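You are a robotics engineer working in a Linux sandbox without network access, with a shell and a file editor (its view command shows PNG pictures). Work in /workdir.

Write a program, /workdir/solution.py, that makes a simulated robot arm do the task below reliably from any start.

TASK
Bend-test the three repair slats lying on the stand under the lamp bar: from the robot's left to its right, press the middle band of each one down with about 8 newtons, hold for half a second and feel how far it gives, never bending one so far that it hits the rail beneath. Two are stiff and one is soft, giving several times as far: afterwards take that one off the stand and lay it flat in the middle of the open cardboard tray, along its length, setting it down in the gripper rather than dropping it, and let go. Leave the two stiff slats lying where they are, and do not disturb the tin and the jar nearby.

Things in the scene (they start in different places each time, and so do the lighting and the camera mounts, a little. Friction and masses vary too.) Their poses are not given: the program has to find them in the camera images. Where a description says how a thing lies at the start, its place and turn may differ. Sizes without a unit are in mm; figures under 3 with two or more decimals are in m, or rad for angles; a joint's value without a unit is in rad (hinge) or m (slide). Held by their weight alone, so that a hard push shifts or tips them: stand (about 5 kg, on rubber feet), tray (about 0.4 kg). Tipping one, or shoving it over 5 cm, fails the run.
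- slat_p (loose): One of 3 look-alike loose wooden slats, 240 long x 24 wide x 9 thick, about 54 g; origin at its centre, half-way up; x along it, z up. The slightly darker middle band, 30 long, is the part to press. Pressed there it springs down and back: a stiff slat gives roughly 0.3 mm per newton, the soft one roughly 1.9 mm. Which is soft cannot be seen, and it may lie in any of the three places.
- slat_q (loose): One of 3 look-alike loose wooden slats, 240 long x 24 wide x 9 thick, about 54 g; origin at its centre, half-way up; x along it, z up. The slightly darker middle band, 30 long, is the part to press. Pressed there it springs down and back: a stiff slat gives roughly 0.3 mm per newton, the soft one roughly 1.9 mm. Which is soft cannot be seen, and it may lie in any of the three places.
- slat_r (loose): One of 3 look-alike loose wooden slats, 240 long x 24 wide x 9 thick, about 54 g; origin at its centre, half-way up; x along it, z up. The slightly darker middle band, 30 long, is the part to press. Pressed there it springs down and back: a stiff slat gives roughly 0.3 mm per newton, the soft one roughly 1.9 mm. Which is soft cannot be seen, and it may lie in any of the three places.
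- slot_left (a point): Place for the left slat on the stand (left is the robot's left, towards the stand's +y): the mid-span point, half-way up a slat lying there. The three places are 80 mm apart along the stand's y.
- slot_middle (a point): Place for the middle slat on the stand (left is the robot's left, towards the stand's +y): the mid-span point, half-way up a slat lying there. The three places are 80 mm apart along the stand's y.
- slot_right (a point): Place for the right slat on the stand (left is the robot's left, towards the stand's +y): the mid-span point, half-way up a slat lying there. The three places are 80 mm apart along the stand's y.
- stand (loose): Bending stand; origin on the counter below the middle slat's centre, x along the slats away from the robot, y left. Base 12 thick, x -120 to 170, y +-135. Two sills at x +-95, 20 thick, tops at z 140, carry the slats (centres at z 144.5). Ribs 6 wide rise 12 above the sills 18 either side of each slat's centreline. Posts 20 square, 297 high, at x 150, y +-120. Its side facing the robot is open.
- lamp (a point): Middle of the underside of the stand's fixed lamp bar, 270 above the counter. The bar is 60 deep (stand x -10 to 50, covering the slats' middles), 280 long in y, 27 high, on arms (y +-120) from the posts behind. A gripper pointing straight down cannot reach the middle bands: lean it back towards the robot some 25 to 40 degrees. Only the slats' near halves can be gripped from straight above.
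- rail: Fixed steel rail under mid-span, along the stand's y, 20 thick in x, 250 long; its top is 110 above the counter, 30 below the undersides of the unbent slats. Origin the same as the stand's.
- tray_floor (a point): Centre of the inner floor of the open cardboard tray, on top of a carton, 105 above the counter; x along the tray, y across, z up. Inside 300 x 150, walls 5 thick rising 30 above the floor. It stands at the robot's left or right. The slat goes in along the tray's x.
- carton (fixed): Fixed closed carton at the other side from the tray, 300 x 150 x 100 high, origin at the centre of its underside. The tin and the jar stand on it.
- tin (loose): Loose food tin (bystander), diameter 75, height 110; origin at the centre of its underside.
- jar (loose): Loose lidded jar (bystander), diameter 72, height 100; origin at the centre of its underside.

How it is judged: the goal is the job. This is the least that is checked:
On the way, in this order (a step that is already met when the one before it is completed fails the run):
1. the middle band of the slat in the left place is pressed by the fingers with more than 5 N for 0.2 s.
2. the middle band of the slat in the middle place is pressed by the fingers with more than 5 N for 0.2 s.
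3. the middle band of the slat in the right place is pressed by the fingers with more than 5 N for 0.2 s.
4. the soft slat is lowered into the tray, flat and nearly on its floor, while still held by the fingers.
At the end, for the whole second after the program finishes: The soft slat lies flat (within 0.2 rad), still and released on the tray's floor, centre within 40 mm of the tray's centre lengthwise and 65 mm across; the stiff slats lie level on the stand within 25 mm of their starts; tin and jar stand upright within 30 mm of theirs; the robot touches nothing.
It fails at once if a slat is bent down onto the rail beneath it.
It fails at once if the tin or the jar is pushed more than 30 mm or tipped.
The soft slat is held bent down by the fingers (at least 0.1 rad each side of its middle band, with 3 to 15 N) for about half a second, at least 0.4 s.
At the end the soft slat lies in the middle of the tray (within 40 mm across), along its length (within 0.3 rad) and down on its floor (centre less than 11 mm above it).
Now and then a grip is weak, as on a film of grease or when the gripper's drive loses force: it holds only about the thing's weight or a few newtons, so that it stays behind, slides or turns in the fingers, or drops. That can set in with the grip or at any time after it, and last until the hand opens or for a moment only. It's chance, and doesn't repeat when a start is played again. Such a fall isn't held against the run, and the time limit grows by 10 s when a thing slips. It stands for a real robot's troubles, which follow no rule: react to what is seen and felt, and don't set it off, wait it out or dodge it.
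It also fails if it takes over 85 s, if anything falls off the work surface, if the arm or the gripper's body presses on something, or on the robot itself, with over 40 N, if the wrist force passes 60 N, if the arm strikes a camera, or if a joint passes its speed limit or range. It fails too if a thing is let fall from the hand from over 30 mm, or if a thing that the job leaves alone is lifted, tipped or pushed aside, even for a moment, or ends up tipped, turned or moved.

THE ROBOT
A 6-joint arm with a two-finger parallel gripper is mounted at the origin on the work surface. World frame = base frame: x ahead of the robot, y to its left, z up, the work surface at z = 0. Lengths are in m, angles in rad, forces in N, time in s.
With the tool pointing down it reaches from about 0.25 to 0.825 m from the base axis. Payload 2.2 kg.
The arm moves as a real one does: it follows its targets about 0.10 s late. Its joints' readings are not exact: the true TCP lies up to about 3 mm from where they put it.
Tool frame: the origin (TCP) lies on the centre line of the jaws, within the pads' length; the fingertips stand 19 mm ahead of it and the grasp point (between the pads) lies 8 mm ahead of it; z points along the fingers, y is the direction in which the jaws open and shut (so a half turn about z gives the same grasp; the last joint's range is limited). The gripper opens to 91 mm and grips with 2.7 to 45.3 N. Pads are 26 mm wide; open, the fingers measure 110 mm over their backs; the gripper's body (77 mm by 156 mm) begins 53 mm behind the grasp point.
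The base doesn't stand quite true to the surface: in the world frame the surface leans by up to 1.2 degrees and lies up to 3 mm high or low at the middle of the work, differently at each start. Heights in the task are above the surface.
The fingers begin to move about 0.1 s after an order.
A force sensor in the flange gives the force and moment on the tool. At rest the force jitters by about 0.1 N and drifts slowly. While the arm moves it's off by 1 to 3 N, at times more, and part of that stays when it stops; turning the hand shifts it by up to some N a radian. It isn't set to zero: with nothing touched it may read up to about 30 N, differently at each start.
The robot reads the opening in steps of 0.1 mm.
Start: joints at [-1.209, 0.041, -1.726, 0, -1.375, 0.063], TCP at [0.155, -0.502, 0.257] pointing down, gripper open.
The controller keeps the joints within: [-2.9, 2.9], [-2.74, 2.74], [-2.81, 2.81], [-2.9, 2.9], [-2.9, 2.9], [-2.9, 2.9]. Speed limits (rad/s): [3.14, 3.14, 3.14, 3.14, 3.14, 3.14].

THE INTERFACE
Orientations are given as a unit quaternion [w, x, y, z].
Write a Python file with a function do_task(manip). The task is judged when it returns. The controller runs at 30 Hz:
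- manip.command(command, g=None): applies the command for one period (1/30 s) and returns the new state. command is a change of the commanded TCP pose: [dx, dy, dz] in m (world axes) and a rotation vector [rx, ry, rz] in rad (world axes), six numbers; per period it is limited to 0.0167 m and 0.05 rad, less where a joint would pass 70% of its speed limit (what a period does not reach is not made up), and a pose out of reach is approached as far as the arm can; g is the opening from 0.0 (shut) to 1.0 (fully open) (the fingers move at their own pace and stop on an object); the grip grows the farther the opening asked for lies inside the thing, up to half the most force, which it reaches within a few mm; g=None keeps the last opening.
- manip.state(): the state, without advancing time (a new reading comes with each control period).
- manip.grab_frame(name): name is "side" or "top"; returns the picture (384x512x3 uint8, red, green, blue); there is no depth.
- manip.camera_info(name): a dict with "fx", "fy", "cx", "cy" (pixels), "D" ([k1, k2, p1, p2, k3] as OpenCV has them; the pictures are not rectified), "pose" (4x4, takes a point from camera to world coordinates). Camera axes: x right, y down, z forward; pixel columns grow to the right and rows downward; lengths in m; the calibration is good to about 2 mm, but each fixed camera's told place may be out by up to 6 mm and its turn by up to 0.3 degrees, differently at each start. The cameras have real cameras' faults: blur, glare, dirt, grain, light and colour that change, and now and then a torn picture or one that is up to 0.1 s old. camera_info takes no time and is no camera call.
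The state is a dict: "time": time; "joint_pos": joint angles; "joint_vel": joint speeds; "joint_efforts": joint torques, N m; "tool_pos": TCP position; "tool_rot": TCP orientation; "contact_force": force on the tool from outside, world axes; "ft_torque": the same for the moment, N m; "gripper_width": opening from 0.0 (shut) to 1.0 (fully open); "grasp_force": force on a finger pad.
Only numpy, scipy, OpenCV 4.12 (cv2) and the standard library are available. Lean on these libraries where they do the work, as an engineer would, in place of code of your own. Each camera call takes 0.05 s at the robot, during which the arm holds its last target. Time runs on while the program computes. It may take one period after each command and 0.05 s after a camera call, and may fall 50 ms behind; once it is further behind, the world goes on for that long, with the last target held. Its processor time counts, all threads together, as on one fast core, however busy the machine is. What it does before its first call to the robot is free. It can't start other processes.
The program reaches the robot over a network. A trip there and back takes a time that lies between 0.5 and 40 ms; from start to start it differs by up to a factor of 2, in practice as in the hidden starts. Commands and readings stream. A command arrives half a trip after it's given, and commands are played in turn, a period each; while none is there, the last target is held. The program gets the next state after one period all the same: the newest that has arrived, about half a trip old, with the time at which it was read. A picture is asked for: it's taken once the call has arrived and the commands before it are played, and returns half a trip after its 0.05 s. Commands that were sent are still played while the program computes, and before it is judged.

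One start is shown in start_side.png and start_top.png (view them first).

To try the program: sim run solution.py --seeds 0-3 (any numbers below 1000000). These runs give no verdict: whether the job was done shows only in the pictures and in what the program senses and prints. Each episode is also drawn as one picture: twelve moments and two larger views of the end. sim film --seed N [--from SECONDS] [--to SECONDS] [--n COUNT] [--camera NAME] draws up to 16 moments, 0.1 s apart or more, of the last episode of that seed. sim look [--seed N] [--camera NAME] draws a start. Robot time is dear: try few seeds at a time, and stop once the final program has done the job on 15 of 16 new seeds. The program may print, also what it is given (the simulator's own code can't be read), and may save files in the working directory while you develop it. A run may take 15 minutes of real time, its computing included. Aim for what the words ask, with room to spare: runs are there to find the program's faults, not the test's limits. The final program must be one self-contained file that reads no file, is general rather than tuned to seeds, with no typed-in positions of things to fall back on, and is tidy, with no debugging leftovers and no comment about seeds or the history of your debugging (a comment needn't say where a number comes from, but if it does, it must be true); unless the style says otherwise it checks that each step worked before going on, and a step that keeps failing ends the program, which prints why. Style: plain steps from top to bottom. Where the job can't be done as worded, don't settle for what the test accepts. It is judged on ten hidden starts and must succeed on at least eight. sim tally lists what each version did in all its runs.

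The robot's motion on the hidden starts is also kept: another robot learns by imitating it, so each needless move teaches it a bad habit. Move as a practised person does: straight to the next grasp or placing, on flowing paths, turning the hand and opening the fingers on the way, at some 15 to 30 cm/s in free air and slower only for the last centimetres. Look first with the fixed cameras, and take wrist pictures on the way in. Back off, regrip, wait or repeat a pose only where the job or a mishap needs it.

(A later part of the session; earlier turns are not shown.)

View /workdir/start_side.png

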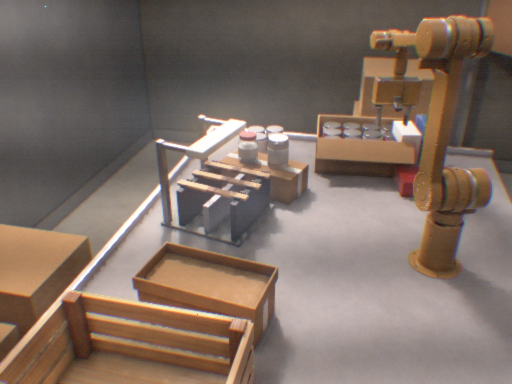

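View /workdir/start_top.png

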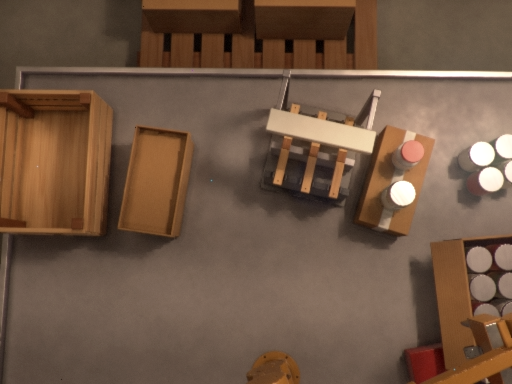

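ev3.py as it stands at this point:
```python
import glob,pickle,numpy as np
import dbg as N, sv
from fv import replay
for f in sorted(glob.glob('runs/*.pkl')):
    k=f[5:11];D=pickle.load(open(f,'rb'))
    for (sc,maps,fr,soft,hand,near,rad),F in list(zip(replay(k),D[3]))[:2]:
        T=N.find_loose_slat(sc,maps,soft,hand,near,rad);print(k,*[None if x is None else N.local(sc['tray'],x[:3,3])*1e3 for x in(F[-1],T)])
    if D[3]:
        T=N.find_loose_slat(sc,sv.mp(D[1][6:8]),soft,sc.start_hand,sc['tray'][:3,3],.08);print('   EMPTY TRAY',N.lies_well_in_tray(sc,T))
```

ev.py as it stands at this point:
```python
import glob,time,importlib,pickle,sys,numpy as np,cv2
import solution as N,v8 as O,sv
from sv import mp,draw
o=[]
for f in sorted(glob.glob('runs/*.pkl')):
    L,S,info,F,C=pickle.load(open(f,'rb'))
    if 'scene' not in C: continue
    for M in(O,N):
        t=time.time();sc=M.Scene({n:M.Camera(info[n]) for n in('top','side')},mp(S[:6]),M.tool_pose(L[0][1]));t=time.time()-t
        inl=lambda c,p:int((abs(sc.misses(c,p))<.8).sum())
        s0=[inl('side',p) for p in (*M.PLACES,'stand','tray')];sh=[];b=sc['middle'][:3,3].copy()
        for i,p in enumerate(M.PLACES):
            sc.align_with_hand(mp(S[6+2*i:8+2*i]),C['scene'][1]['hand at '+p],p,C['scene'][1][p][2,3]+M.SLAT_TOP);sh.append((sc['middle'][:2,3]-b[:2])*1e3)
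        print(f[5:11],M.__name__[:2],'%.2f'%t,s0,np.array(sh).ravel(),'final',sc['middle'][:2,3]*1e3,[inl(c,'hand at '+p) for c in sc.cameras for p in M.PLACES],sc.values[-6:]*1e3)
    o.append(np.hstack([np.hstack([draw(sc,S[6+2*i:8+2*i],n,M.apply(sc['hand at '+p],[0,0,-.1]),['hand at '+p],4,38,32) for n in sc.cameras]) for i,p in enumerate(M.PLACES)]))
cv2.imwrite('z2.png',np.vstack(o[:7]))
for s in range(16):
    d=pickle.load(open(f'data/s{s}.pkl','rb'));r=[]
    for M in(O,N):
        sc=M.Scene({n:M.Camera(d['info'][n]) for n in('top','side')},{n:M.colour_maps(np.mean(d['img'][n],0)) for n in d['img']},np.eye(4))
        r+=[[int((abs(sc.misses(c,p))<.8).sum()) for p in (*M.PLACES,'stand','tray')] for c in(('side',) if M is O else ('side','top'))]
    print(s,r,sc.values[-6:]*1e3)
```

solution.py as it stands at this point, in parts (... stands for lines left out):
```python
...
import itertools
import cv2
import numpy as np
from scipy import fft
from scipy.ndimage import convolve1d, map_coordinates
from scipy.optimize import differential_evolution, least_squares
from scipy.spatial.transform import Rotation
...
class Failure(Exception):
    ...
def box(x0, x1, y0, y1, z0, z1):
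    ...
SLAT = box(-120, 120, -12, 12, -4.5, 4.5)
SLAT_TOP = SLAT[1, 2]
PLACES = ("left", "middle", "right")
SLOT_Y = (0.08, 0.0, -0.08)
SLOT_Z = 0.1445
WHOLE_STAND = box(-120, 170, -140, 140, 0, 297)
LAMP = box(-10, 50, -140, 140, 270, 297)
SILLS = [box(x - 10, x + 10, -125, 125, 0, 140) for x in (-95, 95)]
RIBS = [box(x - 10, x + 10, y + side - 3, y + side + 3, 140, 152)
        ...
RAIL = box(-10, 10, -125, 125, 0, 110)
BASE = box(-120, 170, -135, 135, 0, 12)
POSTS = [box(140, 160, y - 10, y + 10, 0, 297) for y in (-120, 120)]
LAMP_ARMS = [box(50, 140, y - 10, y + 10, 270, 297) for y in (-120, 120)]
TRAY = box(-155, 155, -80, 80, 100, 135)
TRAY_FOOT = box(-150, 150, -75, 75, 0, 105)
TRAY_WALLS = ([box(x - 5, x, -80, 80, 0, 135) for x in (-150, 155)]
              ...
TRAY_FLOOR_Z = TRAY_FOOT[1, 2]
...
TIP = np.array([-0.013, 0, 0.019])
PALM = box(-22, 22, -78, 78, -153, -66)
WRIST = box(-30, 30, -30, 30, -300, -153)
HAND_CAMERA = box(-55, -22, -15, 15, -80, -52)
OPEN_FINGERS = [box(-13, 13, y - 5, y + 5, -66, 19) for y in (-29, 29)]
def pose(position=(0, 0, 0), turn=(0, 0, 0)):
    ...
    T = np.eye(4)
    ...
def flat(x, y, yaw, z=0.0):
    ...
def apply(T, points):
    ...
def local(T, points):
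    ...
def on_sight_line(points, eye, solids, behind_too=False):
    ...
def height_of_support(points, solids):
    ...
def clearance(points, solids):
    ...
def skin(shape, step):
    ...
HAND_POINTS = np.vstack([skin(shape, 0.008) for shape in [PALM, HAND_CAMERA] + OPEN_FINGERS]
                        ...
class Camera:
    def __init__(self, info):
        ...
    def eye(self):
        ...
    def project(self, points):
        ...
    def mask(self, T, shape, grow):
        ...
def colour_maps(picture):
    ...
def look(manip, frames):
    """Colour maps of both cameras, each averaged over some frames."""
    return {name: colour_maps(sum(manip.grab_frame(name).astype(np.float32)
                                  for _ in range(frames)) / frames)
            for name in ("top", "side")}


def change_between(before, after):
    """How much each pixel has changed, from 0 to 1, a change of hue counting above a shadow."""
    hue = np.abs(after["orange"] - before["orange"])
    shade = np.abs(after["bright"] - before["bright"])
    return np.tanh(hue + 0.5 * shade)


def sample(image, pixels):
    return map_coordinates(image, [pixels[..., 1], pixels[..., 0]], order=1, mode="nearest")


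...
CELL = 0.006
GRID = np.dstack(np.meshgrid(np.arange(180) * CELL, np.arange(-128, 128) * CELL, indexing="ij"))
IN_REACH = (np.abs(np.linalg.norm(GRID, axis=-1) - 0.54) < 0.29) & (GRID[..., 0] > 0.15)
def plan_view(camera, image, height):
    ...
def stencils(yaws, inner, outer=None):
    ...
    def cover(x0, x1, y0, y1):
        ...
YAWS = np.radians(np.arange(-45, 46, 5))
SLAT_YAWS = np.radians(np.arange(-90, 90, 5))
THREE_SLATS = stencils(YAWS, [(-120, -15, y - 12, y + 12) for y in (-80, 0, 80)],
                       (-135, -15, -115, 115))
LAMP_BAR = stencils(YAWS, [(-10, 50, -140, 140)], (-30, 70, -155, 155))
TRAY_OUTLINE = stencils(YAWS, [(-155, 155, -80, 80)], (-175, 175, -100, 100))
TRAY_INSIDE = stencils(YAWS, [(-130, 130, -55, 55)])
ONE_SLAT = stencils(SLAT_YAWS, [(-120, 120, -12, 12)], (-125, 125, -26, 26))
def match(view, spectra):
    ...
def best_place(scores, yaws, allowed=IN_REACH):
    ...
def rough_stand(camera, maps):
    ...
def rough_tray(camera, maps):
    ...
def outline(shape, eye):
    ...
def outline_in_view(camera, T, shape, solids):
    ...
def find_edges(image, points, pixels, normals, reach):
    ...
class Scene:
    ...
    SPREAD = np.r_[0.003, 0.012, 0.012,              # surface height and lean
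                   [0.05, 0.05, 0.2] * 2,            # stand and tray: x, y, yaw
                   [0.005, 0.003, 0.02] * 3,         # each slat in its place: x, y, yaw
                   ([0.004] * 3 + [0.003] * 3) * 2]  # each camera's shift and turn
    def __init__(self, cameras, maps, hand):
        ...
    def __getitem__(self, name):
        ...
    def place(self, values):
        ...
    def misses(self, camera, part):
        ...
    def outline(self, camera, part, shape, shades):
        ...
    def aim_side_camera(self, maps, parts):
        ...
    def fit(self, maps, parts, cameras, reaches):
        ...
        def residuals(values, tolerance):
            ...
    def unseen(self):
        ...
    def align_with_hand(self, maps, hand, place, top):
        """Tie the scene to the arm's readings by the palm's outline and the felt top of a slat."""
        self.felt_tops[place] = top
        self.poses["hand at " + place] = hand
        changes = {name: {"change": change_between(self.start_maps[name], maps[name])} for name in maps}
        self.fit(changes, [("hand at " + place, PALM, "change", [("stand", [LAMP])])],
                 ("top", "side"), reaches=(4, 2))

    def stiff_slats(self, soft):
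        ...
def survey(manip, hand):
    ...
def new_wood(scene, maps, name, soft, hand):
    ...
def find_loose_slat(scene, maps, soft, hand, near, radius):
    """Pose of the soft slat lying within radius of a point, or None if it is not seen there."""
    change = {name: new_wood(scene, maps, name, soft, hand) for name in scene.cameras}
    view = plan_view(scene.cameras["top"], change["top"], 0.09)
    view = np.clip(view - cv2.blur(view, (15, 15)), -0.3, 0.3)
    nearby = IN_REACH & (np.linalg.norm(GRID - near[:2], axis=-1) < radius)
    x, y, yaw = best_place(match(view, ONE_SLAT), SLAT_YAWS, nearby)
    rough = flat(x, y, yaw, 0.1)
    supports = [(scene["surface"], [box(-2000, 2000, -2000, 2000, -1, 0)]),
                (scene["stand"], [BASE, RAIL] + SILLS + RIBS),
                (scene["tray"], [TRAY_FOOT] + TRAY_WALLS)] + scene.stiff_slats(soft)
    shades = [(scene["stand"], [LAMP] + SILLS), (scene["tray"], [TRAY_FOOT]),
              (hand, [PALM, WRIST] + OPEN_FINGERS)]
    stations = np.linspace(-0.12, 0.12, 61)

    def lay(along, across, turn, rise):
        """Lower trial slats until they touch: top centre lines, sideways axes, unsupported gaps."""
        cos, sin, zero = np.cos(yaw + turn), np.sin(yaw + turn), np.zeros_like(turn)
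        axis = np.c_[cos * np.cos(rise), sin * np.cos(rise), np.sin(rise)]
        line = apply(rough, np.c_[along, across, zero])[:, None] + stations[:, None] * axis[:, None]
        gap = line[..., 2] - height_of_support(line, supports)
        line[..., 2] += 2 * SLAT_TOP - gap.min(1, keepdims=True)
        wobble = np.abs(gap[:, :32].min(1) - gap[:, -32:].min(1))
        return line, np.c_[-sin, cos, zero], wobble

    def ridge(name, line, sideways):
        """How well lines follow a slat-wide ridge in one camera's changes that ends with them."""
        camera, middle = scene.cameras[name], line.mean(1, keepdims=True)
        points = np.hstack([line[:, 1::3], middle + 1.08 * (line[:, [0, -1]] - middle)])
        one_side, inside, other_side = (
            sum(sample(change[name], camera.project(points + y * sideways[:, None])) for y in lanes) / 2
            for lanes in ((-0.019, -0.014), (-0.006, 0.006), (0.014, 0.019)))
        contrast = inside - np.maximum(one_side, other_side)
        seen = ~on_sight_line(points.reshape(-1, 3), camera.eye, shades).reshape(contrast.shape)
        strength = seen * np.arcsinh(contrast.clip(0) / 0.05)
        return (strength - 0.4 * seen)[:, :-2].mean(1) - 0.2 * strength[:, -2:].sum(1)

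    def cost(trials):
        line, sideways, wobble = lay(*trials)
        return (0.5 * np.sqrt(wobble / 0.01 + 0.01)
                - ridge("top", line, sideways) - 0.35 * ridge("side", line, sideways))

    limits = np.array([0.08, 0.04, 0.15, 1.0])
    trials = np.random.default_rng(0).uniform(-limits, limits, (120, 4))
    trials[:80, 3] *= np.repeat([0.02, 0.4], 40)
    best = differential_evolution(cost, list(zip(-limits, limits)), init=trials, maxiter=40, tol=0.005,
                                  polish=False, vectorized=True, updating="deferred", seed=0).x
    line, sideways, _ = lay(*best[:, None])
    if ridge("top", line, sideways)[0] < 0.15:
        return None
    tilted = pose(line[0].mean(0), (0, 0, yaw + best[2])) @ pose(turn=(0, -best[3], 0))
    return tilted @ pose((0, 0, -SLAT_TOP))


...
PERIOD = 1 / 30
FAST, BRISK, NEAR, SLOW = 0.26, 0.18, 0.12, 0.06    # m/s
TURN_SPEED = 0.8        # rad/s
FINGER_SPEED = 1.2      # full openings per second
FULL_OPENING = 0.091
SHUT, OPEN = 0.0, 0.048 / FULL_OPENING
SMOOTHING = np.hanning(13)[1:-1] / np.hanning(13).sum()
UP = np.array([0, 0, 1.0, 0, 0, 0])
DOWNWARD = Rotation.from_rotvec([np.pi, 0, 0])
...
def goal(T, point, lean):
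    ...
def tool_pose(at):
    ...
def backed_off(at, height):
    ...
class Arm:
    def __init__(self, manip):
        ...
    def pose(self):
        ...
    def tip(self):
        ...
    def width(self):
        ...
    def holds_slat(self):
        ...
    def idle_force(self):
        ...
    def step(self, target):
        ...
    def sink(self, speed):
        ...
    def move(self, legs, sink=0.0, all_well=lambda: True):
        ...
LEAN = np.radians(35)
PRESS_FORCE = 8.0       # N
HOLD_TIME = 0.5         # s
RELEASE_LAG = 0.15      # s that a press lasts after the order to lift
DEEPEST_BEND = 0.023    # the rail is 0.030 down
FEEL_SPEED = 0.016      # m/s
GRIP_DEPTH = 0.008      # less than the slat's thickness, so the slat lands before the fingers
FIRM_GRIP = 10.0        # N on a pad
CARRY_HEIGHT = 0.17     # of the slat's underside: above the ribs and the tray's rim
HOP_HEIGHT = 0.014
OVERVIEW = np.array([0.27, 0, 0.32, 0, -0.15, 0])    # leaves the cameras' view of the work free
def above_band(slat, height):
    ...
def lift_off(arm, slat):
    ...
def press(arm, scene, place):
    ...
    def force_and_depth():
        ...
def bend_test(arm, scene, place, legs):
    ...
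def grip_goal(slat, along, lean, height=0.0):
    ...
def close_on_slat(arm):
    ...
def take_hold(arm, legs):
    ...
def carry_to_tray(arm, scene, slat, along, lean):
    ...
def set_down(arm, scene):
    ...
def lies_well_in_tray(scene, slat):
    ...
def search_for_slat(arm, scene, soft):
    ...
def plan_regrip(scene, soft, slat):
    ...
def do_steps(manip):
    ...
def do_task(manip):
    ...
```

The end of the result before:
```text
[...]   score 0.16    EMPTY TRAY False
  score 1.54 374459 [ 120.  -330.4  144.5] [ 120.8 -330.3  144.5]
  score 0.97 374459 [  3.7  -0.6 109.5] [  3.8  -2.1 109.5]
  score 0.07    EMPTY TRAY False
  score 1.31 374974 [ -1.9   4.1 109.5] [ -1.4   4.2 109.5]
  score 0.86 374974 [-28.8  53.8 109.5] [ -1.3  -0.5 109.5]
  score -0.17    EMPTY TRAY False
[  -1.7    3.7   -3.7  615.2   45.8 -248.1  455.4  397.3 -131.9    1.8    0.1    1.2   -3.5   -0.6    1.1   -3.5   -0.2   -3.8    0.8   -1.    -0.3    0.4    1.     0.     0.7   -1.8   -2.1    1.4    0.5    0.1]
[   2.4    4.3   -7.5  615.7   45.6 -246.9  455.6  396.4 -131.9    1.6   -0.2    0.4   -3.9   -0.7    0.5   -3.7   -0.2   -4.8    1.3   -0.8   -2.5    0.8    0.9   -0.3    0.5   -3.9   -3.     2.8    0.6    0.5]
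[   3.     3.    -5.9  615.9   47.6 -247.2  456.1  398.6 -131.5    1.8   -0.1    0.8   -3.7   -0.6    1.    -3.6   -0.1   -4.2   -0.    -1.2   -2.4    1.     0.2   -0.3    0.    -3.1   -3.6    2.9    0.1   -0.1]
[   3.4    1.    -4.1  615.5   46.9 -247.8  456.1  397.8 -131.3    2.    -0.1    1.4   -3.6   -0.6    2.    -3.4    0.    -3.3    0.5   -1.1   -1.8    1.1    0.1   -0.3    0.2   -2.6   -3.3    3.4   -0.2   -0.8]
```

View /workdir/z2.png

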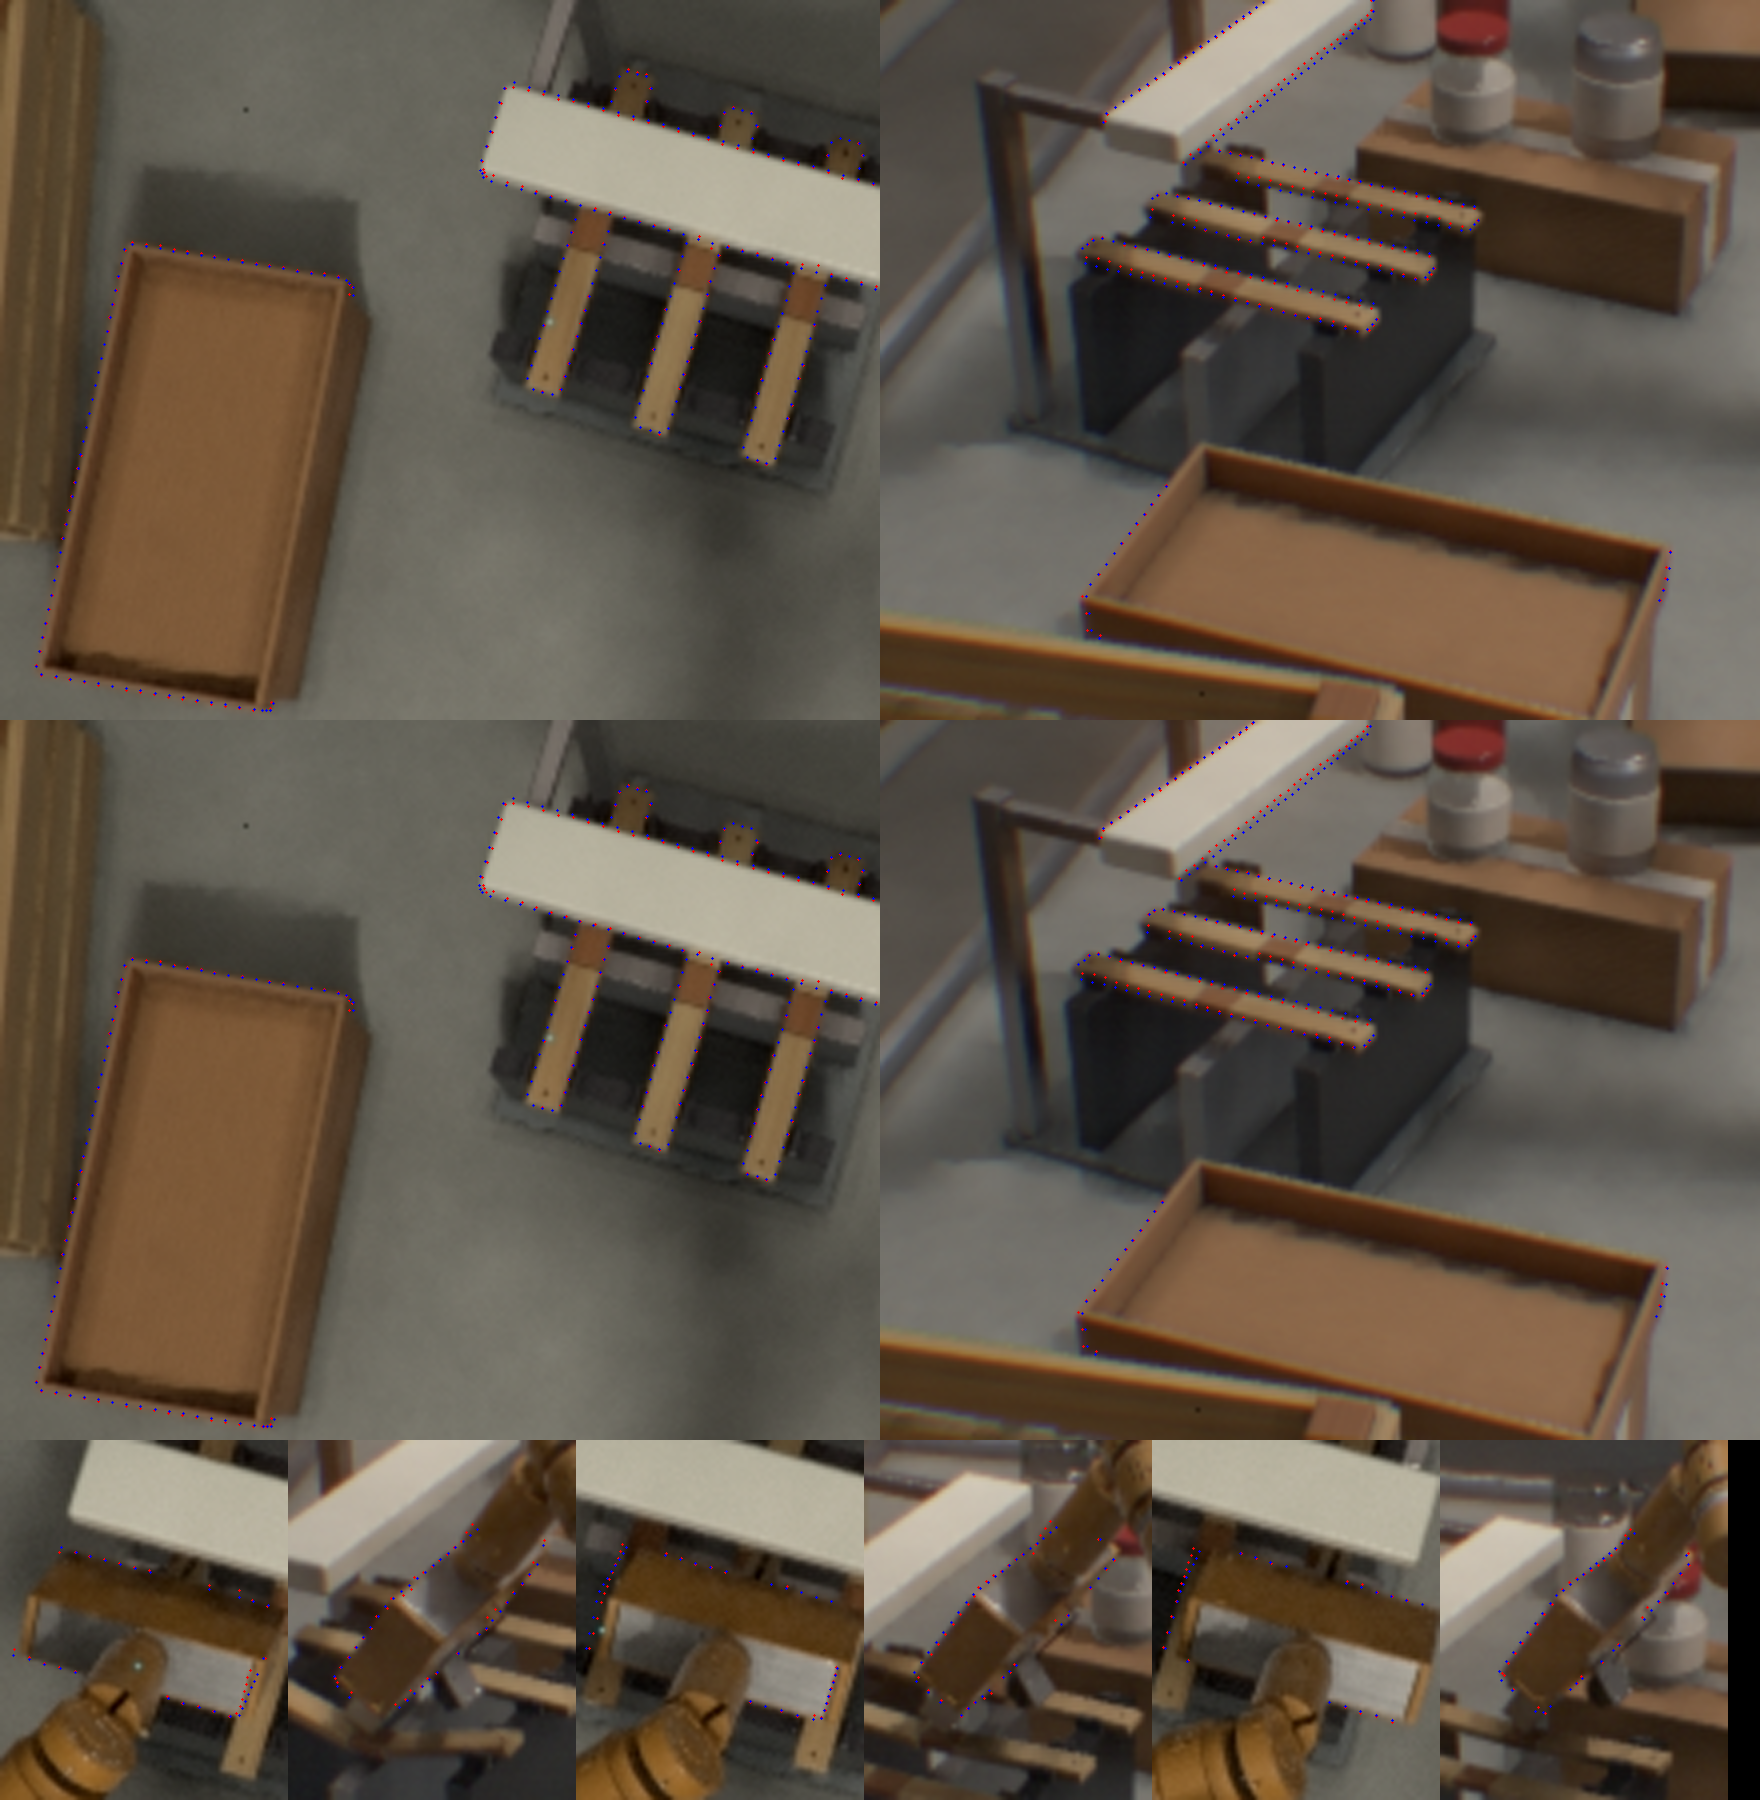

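```bash
cd /workdir; sed -i 's/\[:3\]:$/[:1]:/' fv.py; python3 fv.py 339302 374459 336197 344261
```

View /workdir/z2.png

```text
339302 0.75 [ 106. -334.  144.]
374459 0.73 [ 121. -330.  145.]
336197 0.66 [ 113. -269.  144.]
344261 0.69 [182. 324. 153.]
```

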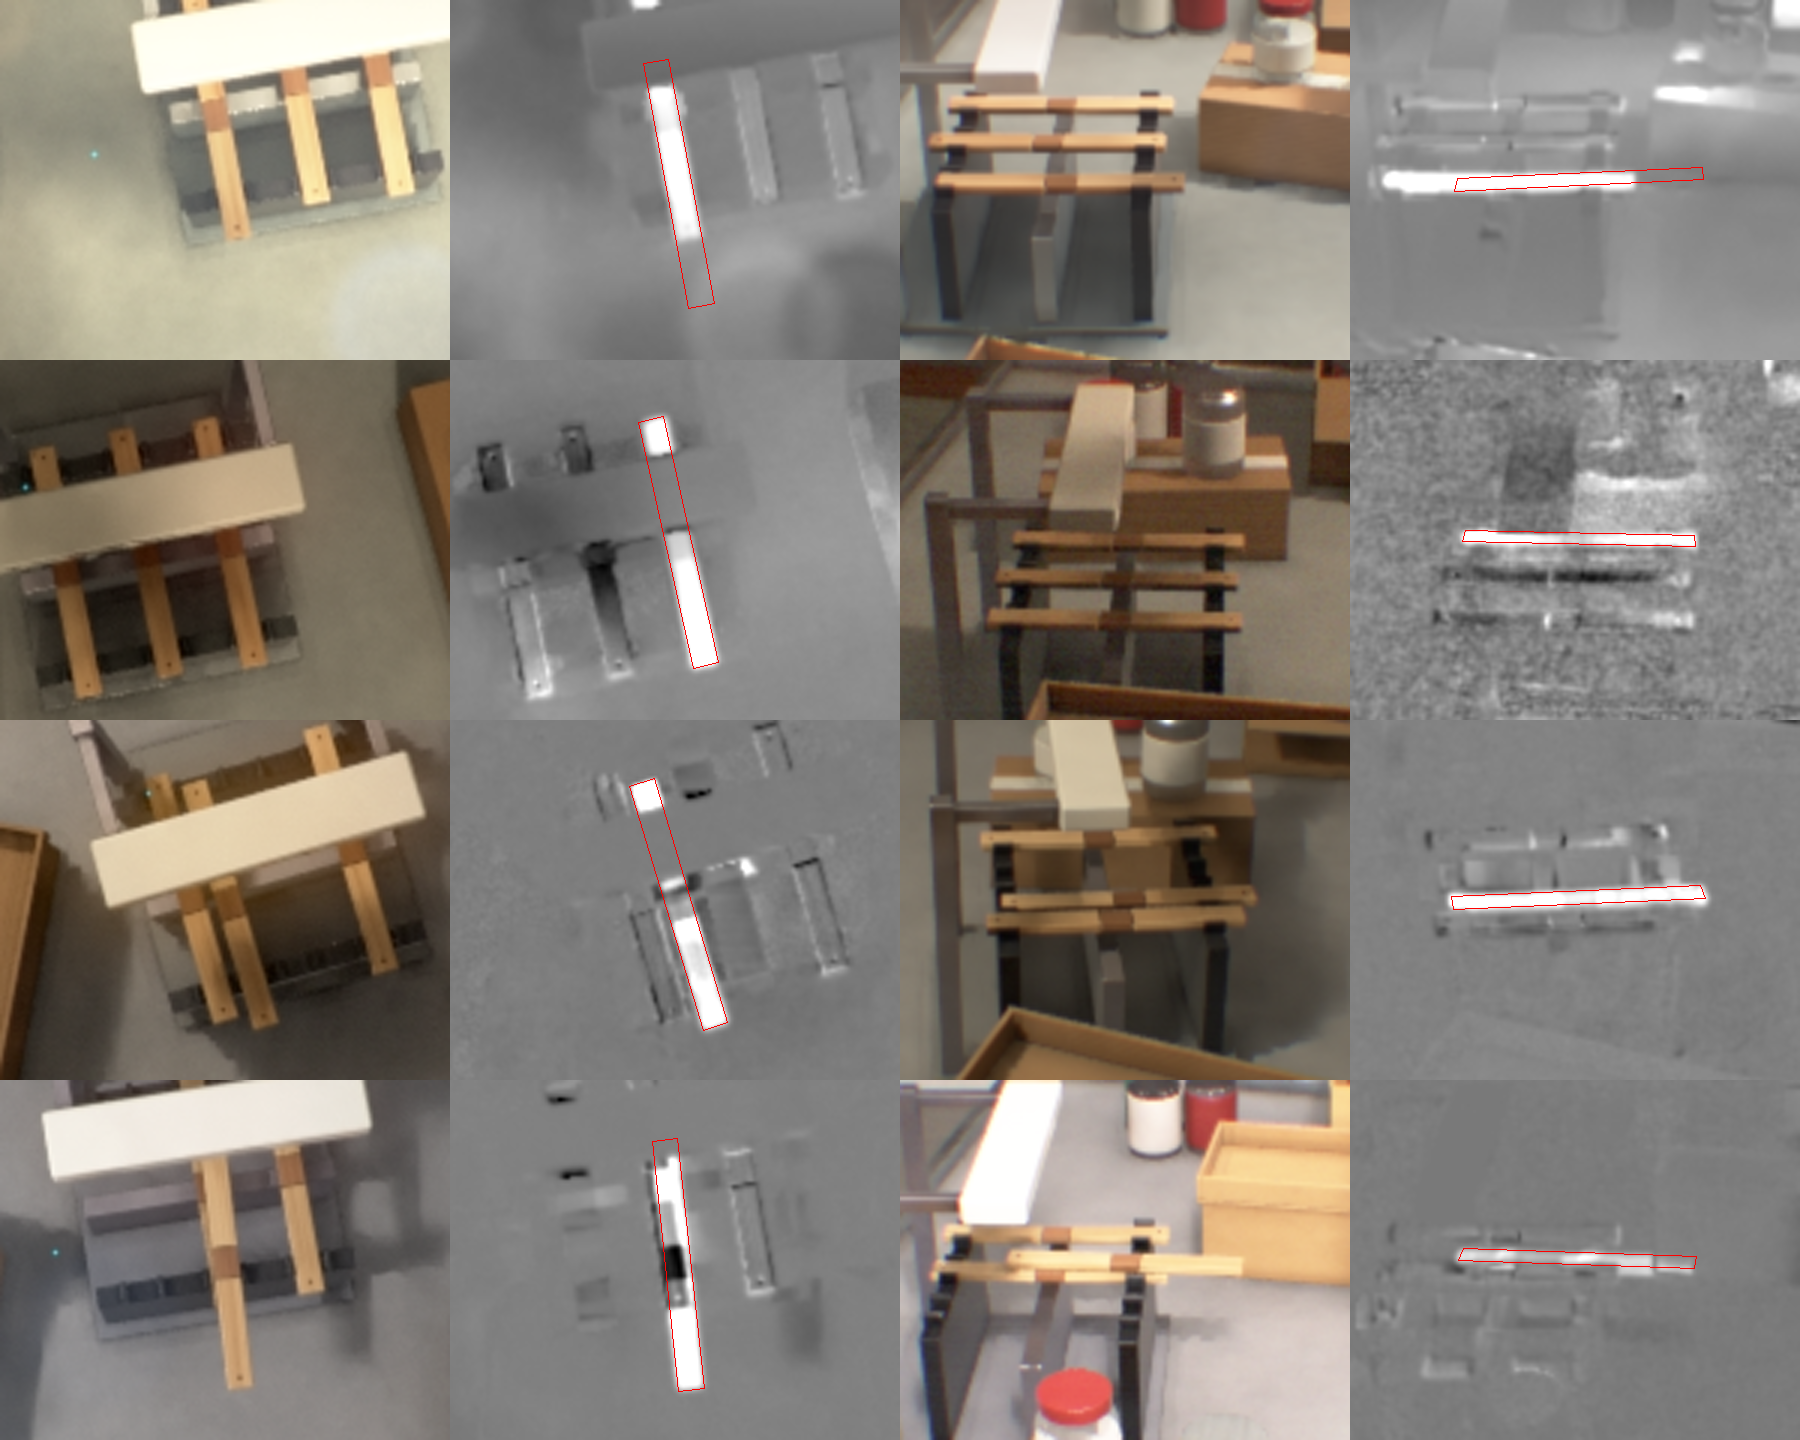

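```bash
cd /workdir; cp solution.py v9.py; python3 - <<'E'
t=open('solution.py').read()
def rep(a,b):
    global t
    assert t.count(a)==1,a
    t=t.replace(a,b)
rep('''    limits = np.array([0.08, 0.04, 0.15, 1.0])
    trials = np.random.default_rng(0).uniform(-limits, limits, (120, 4))
    trials[:80, 3] *= np.repeat([0.02, 0.4], 40)
    best = differential_evolution(cost, list(zip(-limits, limits)), init=trials, maxiter=40, tol=0.005,
''','''    # Start from the best of a scan of level slats and of a scatter of sloping ones.
    limits = np.array([0.12, 0.04, 0.15, 1.0])
    level = np.array(list(itertools.product(np.linspace(-0.11, 0.11, 23), np.linspace(-0.024, 0.024, 9),
                                            np.linspace(-0.06, 0.06, 5), [0])))
    sloping = np.random.default_rng(0).triangular(-limits, 0, limits, (600, 4))
    trials = np.vstack([group[cost(group.T).argsort()[:40]] for group in (level, sloping)])
    best = differential_evolution(cost, list(zip(-limits, limits)), init=trials, maxiter=30, tol=0.002,
''')
rep('''def change_between(before, after):
    """How much each pixel has changed, from 0 to 1, a change of hue counting above a shadow."""
    hue = np.abs(after["orange"] - before["orange"])
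    shade = np.abs(after["bright"] - before["bright"])
    return np.tanh(hue + 0.5 * shade)
''','''def hand_map(before, after):
    """A map in which the hand stands out: it is orange, and it was not there before."""
    change = np.abs(after["orange"] - before["orange"]) + 0.5 * np.abs(after["bright"] - before["bright"])
    return np.tanh(1.5 * after["orange"]) + 0.6 * np.tanh(2 * change)
''')
rep('''        changes = {name: {"change": change_between(self.start_maps[name], maps[name])} for name in maps}
        self.fit(changes, [("hand at " + place, PALM, "change",''','''        hand_maps = {name: {"hand": hand_map(self.start_maps[name], maps[name])} for name in maps}
        self.fit(hand_maps, [("hand at " + place, PALM, "hand",''')
rep('ridge("top", line, sideways)[0] < 0.15','ridge("top", line, sideways)[0] < 0.25')
open('solution.py','w').write(t)
open('dbg.py','w').write(t.replace('    if ridge("top", line, sideways)[0] < 0.25:','    print("  score %.2f"%ridge("top", line, sideways)[0],end=" ")\n    if ridge("top", line, sideways)[0] < 0.25:'))
e=open('ev.py').read().split("for s in range(16)")[0].replace('v8 as O','v8 as O,v9 as P').replace('in(O,N)','in(O,P,N)').replace(",sc.values[-6:]*1e3","").replace('o[:7]','o[:3]+o[6:10]')
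open('ev.py','w').write(e)
E
export OMP_NUM_THREADS=1 OPENBLAS_NUM_THREADS=1; python3 ev3.py | grep -v "EMPTY TRAY False" & python3 ev.py > ev.txt; wait; cat ev.txt
```

View /workdir/z2.png

```text
  score 0.84 305544 [ -0.1  -6.2 109.5] [  2.8  -9.9 109.5]
  score 0.84 320311 [ 38.6   0.1 134.1] [ -4.8   4.9 109.5]
  score 1.61 320311 [-31.7   2.1 124.5] [ -4.9   5.  109.5]
  score 1.35 332380 [ -2.    1.7 109.5] [ -2.6   4.  109.5]
  score 1.47 336197 [ 117.  -264.2  144.5] [ 112.2 -268.7  144.5]
  score 1.38 339302 [ 174.9 -312.4  144.5] [ 169.2 -314.9  144.5]
  score 0.86 339302 [ -2.8  -1.4 109.5] [ -1.9  -2.7 109.5]
  score 1.48 341021 [  5.1 -16.8 109.5] [  3.8 -17.6 109.5]
  score 0.95 341021 [ -0.3   1.5 109.5] [ -1.1   0.3 109.8]
  score 1.61 344261 [185.4 324.8 153.5] [182.2 323.9 153.5]
  score 1.05 344261 [  0.3   3.7 109.5] [ 35.8  10.  124.8]
  score 0.19 350102 None None
  score 1.12 350102 [  1.8  -2.6 109.5] [  2.   -2.6 109.5]
  score 2.57 350501 [ 44.  169.3   4.5] [ 40.3 169.1   4.5]
  score 1.48 350501 [ -1.6   1.1 109.5] [ -1.4   0.5 109.5]
  score 1.62 356862 [46.9 92.5  4.5] [42.9 89.1  4.5]
  score 0.99 364691 None [ -1.3  -1.1 109.5]
  score 2.00 364691 None [ -0.5  -0.6 109.5]
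  score 1.54 374459 [ 120.  -330.4  144.5] [ 120.9 -330.3  144.6]
  score 0.97 374459 [  3.7  -0.6 109.5] [  3.7  -1.8 109.5]
  score 1.31 374974 [ -1.9   4.1 109.5] [ -1.5   4.1 109.5]
  score 0.86 374974 [-28.8  53.8 109.5] [ -1.   -0.6 109.5]
305544 v8 0.44 [30, 34, 26, 38, 38] [0.9 7.6 1.3 8.  1.7 8.1] final [613.5  54.7] [34, 21, 30, 20, 26, 18]
305544 v9 0.54 [28, 29, 27, 39, 17] [-0.4 -0.2  0.2  2.   0.2  1.6] final [611.3  47. ] [19, 27, 23, 28, 32, 34]
305544 so 0.57 [28, 29, 27, 39, 17] [1.5 8.2 1.8 8.6 1.9 9.3] final [613.   54.8] [36, 16, 25, 30, 34, 28]
320311 v8 0.42 [6, 4, 3, 22, 11] [0.  5.1 3.6 6.4 5.2 6.8] final [551.1  49.7] [8, 12, 12, 2, 4, 3]
320311 v9 0.56 [31, 34, 22, 14, 30] [4.  6.3 4.8 4.7 4.5 5.5] final [557.4  39.5] [22, 14, 15, 29, 23, 19]
320311 so 0.55 [31, 34, 22, 14, 30] [2.9 6.3 3.  6.7 3.1 7.1] final [556.   41.1] [32, 18, 28, 35, 23, 21]
332380 v8 0.39 [50, 48, 29, 37, 16] [-1.6  0.7 -1.4  1.2 -1.1  1.3] final [554.6  69.1] [27, 28, 29, 23, 17, 19]
332380 v9 0.53 [50, 48, 29, 36, 13] [-2.8  0.2 -2.3 -0.  -2.3  1.9] final [553.8  68.9] [27, 18, 28, 23, 26, 28]
332380 so 0.54 [50, 48, 29, 36, 13] [-2.3  0.2 -1.9  0.3 -1.8  1.4] final [554.2  68.4] [32, 25, 25, 33, 29, 35]
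336197 v8 0.38 [49, 46, 25, 47, 25] [-0.3  5.9 -0.2  6.3 -0.1  6.2] final [495.1  49.2] [31, 18, 34, 33, 26, 21]
336197 v9 0.52 [49, 43, 24, 44, 25] [-0.8  5.2 -1.1  6.1 -1.1  6.4] final [494.6  49.2] [39, 31, 28, 34, 21, 26]
336197 so 0.50 [49, 43, 24, 44, 25] [-1.   5.1 -1.1  6.1 -1.1  6.5] final [494.6  49.4] [36, 27, 34, 37, 26, 23]
339302 v8 0.36 [36, 23, 14, 8, 30] [6.8 0.9 7.  0.6 7.3 0.5] final [641.3  -5.3] [25, 16, 25, 41, 43, 46]
339302 v9 0.52 [42, 30, 21, 61, 51] [1.4 2.2 1.9 1.3 1.9 0.8] final [641.3  -4.7] [14, 29, 30, 36, 41, 43]
339302 so 0.53 [42, 30, 21, 61, 51] [2.4 1.4 2.8 1.2 2.6 0.8] final [641.9  -4.7] [29, 28, 26, 41, 45, 47]
341021 v8 0.37 [48, 49, 32, 42, 48] [-0.5  4.3  0.3  4.4  0.8  4.2] final [561.   -1.1] [15, 24, 13, 33, 29, 18]
341021 v9 0.56 [49, 49, 32, 42, 48] [-0.1  4.3 -0.4  2.4  0.2  2.4] final [560.5  -3. ] [19, 14, 20, 30, 33, 37]
341021 so 0.58 [49, 49, 32, 42, 48] [-0.3  4.8 -0.3  3.8  0.3  4.6] final [560.6  -0.8] [26, 16, 33, 32, 35, 27]
344261 v8 0.46 [48, 50, 41, 53, 33] [ 0.4 -0.2  0.5  0.1  0.6 -0.1] final [648.2   9. ] [33, 24, 28, 40, 47, 44]
344261 v9 0.62 [51, 50, 41, 55, 35] [ 0.1 -0.6  0.3 -0.1  0.4  0.1] final [647.9   9.1] [27, 16, 30, 34, 39, 43]
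344261 so 0.63 [51, 50, 41, 55, 35] [ 0.5 -1.2  0.5 -0.3  0.4  0.3] final [647.9   9.3] [33, 25, 33, 42, 47, 46]
350102 v8 0.46 [35, 33, 28, 38, 47] [-0.8  5.9 -0.6  5.9 -0.6  5.4] final [621.7 -90.1] [36, 27, 42, 25, 27, 14]
350102 v9 0.64 [35, 30, 26, 39, 46] [-1.4  4.6 -0.8  4.6 -1.3  5.2] final [621.2 -90.2] [29, 34, 34, 28, 31, 24]
350102 so 0.56 [35, 30, 26, 39, 46] [-1.1  5.1 -0.6  5.4 -0.8  5.6] final [621.6 -89.8] [39, 40, 45, 32, 31, 23]
350501 v8 0.42 [38, 31, 23, 31, 30] [0.6 6.7 1.4 7.9 1.8 8.2] final [491.3 148.7] [25, 36, 36, 15, 10, 13]
350501 v9 0.53 [38, 31, 23, 32, 30] [0.5 6.3 0.8 7.4 1.2 8. ] final [490.4 148.5] [28, 30, 30, 30, 28, 27]
350501 so 0.58 [38, 31, 23, 32, 30] [0.7 7.7 1.1 7.8 1.5 8.1] final [490.7 148.6] [29, 37, 26, 29, 29, 18]
356862 v8 0.48 [44, 35, 29, 67, 7] [1.5 5.2 1.6 5.2 1.5 5.4] final [561.  -64.1] [32, 24, 20, 24, 31, 32]
356862 v9 0.55 [44, 35, 28, 67, 7] [0.8 3.8 0.7 5.  0.7 5.3] final [560.4 -64.1] [31, 31, 22, 19, 18, 25]
356862 so 0.53 [44, 35, 28, 67, 7] [1.5 4.6 1.4 5.3 1.4 5.5] final [561.  -63.9] [29, 32, 32, 26, 24, 32]
364691 v8 0.39 [49, 45, 38, 67, 41] [ 3.1 -2.   3.1 -2.   3.3 -2.5] final [625.5 122.1] [27, 19, 28, 38, 36, 33]
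364691 v9 0.57 [49, 46, 38, 67, 41] [ 2.4 -3.   2.5 -3.   2.8 -3. ] final [624.9 121.8] [26, 23, 31, 34, 35, 39]
364691 so 0.65 [49, 46, 38, 67, 41] [ 3.1 -2.8  3.  -2.6  3.1 -2.8] final [625.2 122. ] [29, 25, 37, 41, 42, 38]
374459 v8 0.47 [34, 28, 23, 63, 21] [2.6 5.3 2.8 4.5 3.2 4. ] final [551.7  42.4] [26, 22, 27, 25, 34, 32]
374459 v9 0.60 [27, 28, 23, 53, 30] [2.9 2.8 3.5 2.2 4.1 2.3] final [551.4  42.5] [21, 34, 30, 20, 21, 17]
374459 so 0.58 [27, 28, 23, 53, 30] [4.1 3.2 4.4 2.5 4.5 2.3] final [551.8  42.6] [28, 24, 28, 26, 30, 29]
374974 v8 0.48 [49, 41, 19, 38, 28] [-1.3 -0.  -1.4 -1.6 -1.6 -1.4] final [539.8 -48. ] [20, 29, 27, 27, 31, 35]
374974 v9 0.63 [49, 40, 18, 39, 28] [-2.5 -2.3 -2.6 -2.1 -2.4 -1.9] final [539.2 -48.3] [22, 25, 18, 26, 23, 34]
374974 so 0.61 [49, 40, 18, 39, 28] [-1.6 -2.3 -2.1 -2.  -2.2 -1.9] final [539.5 -48.4] [23, 30, 27, 30, 32, 37]
```

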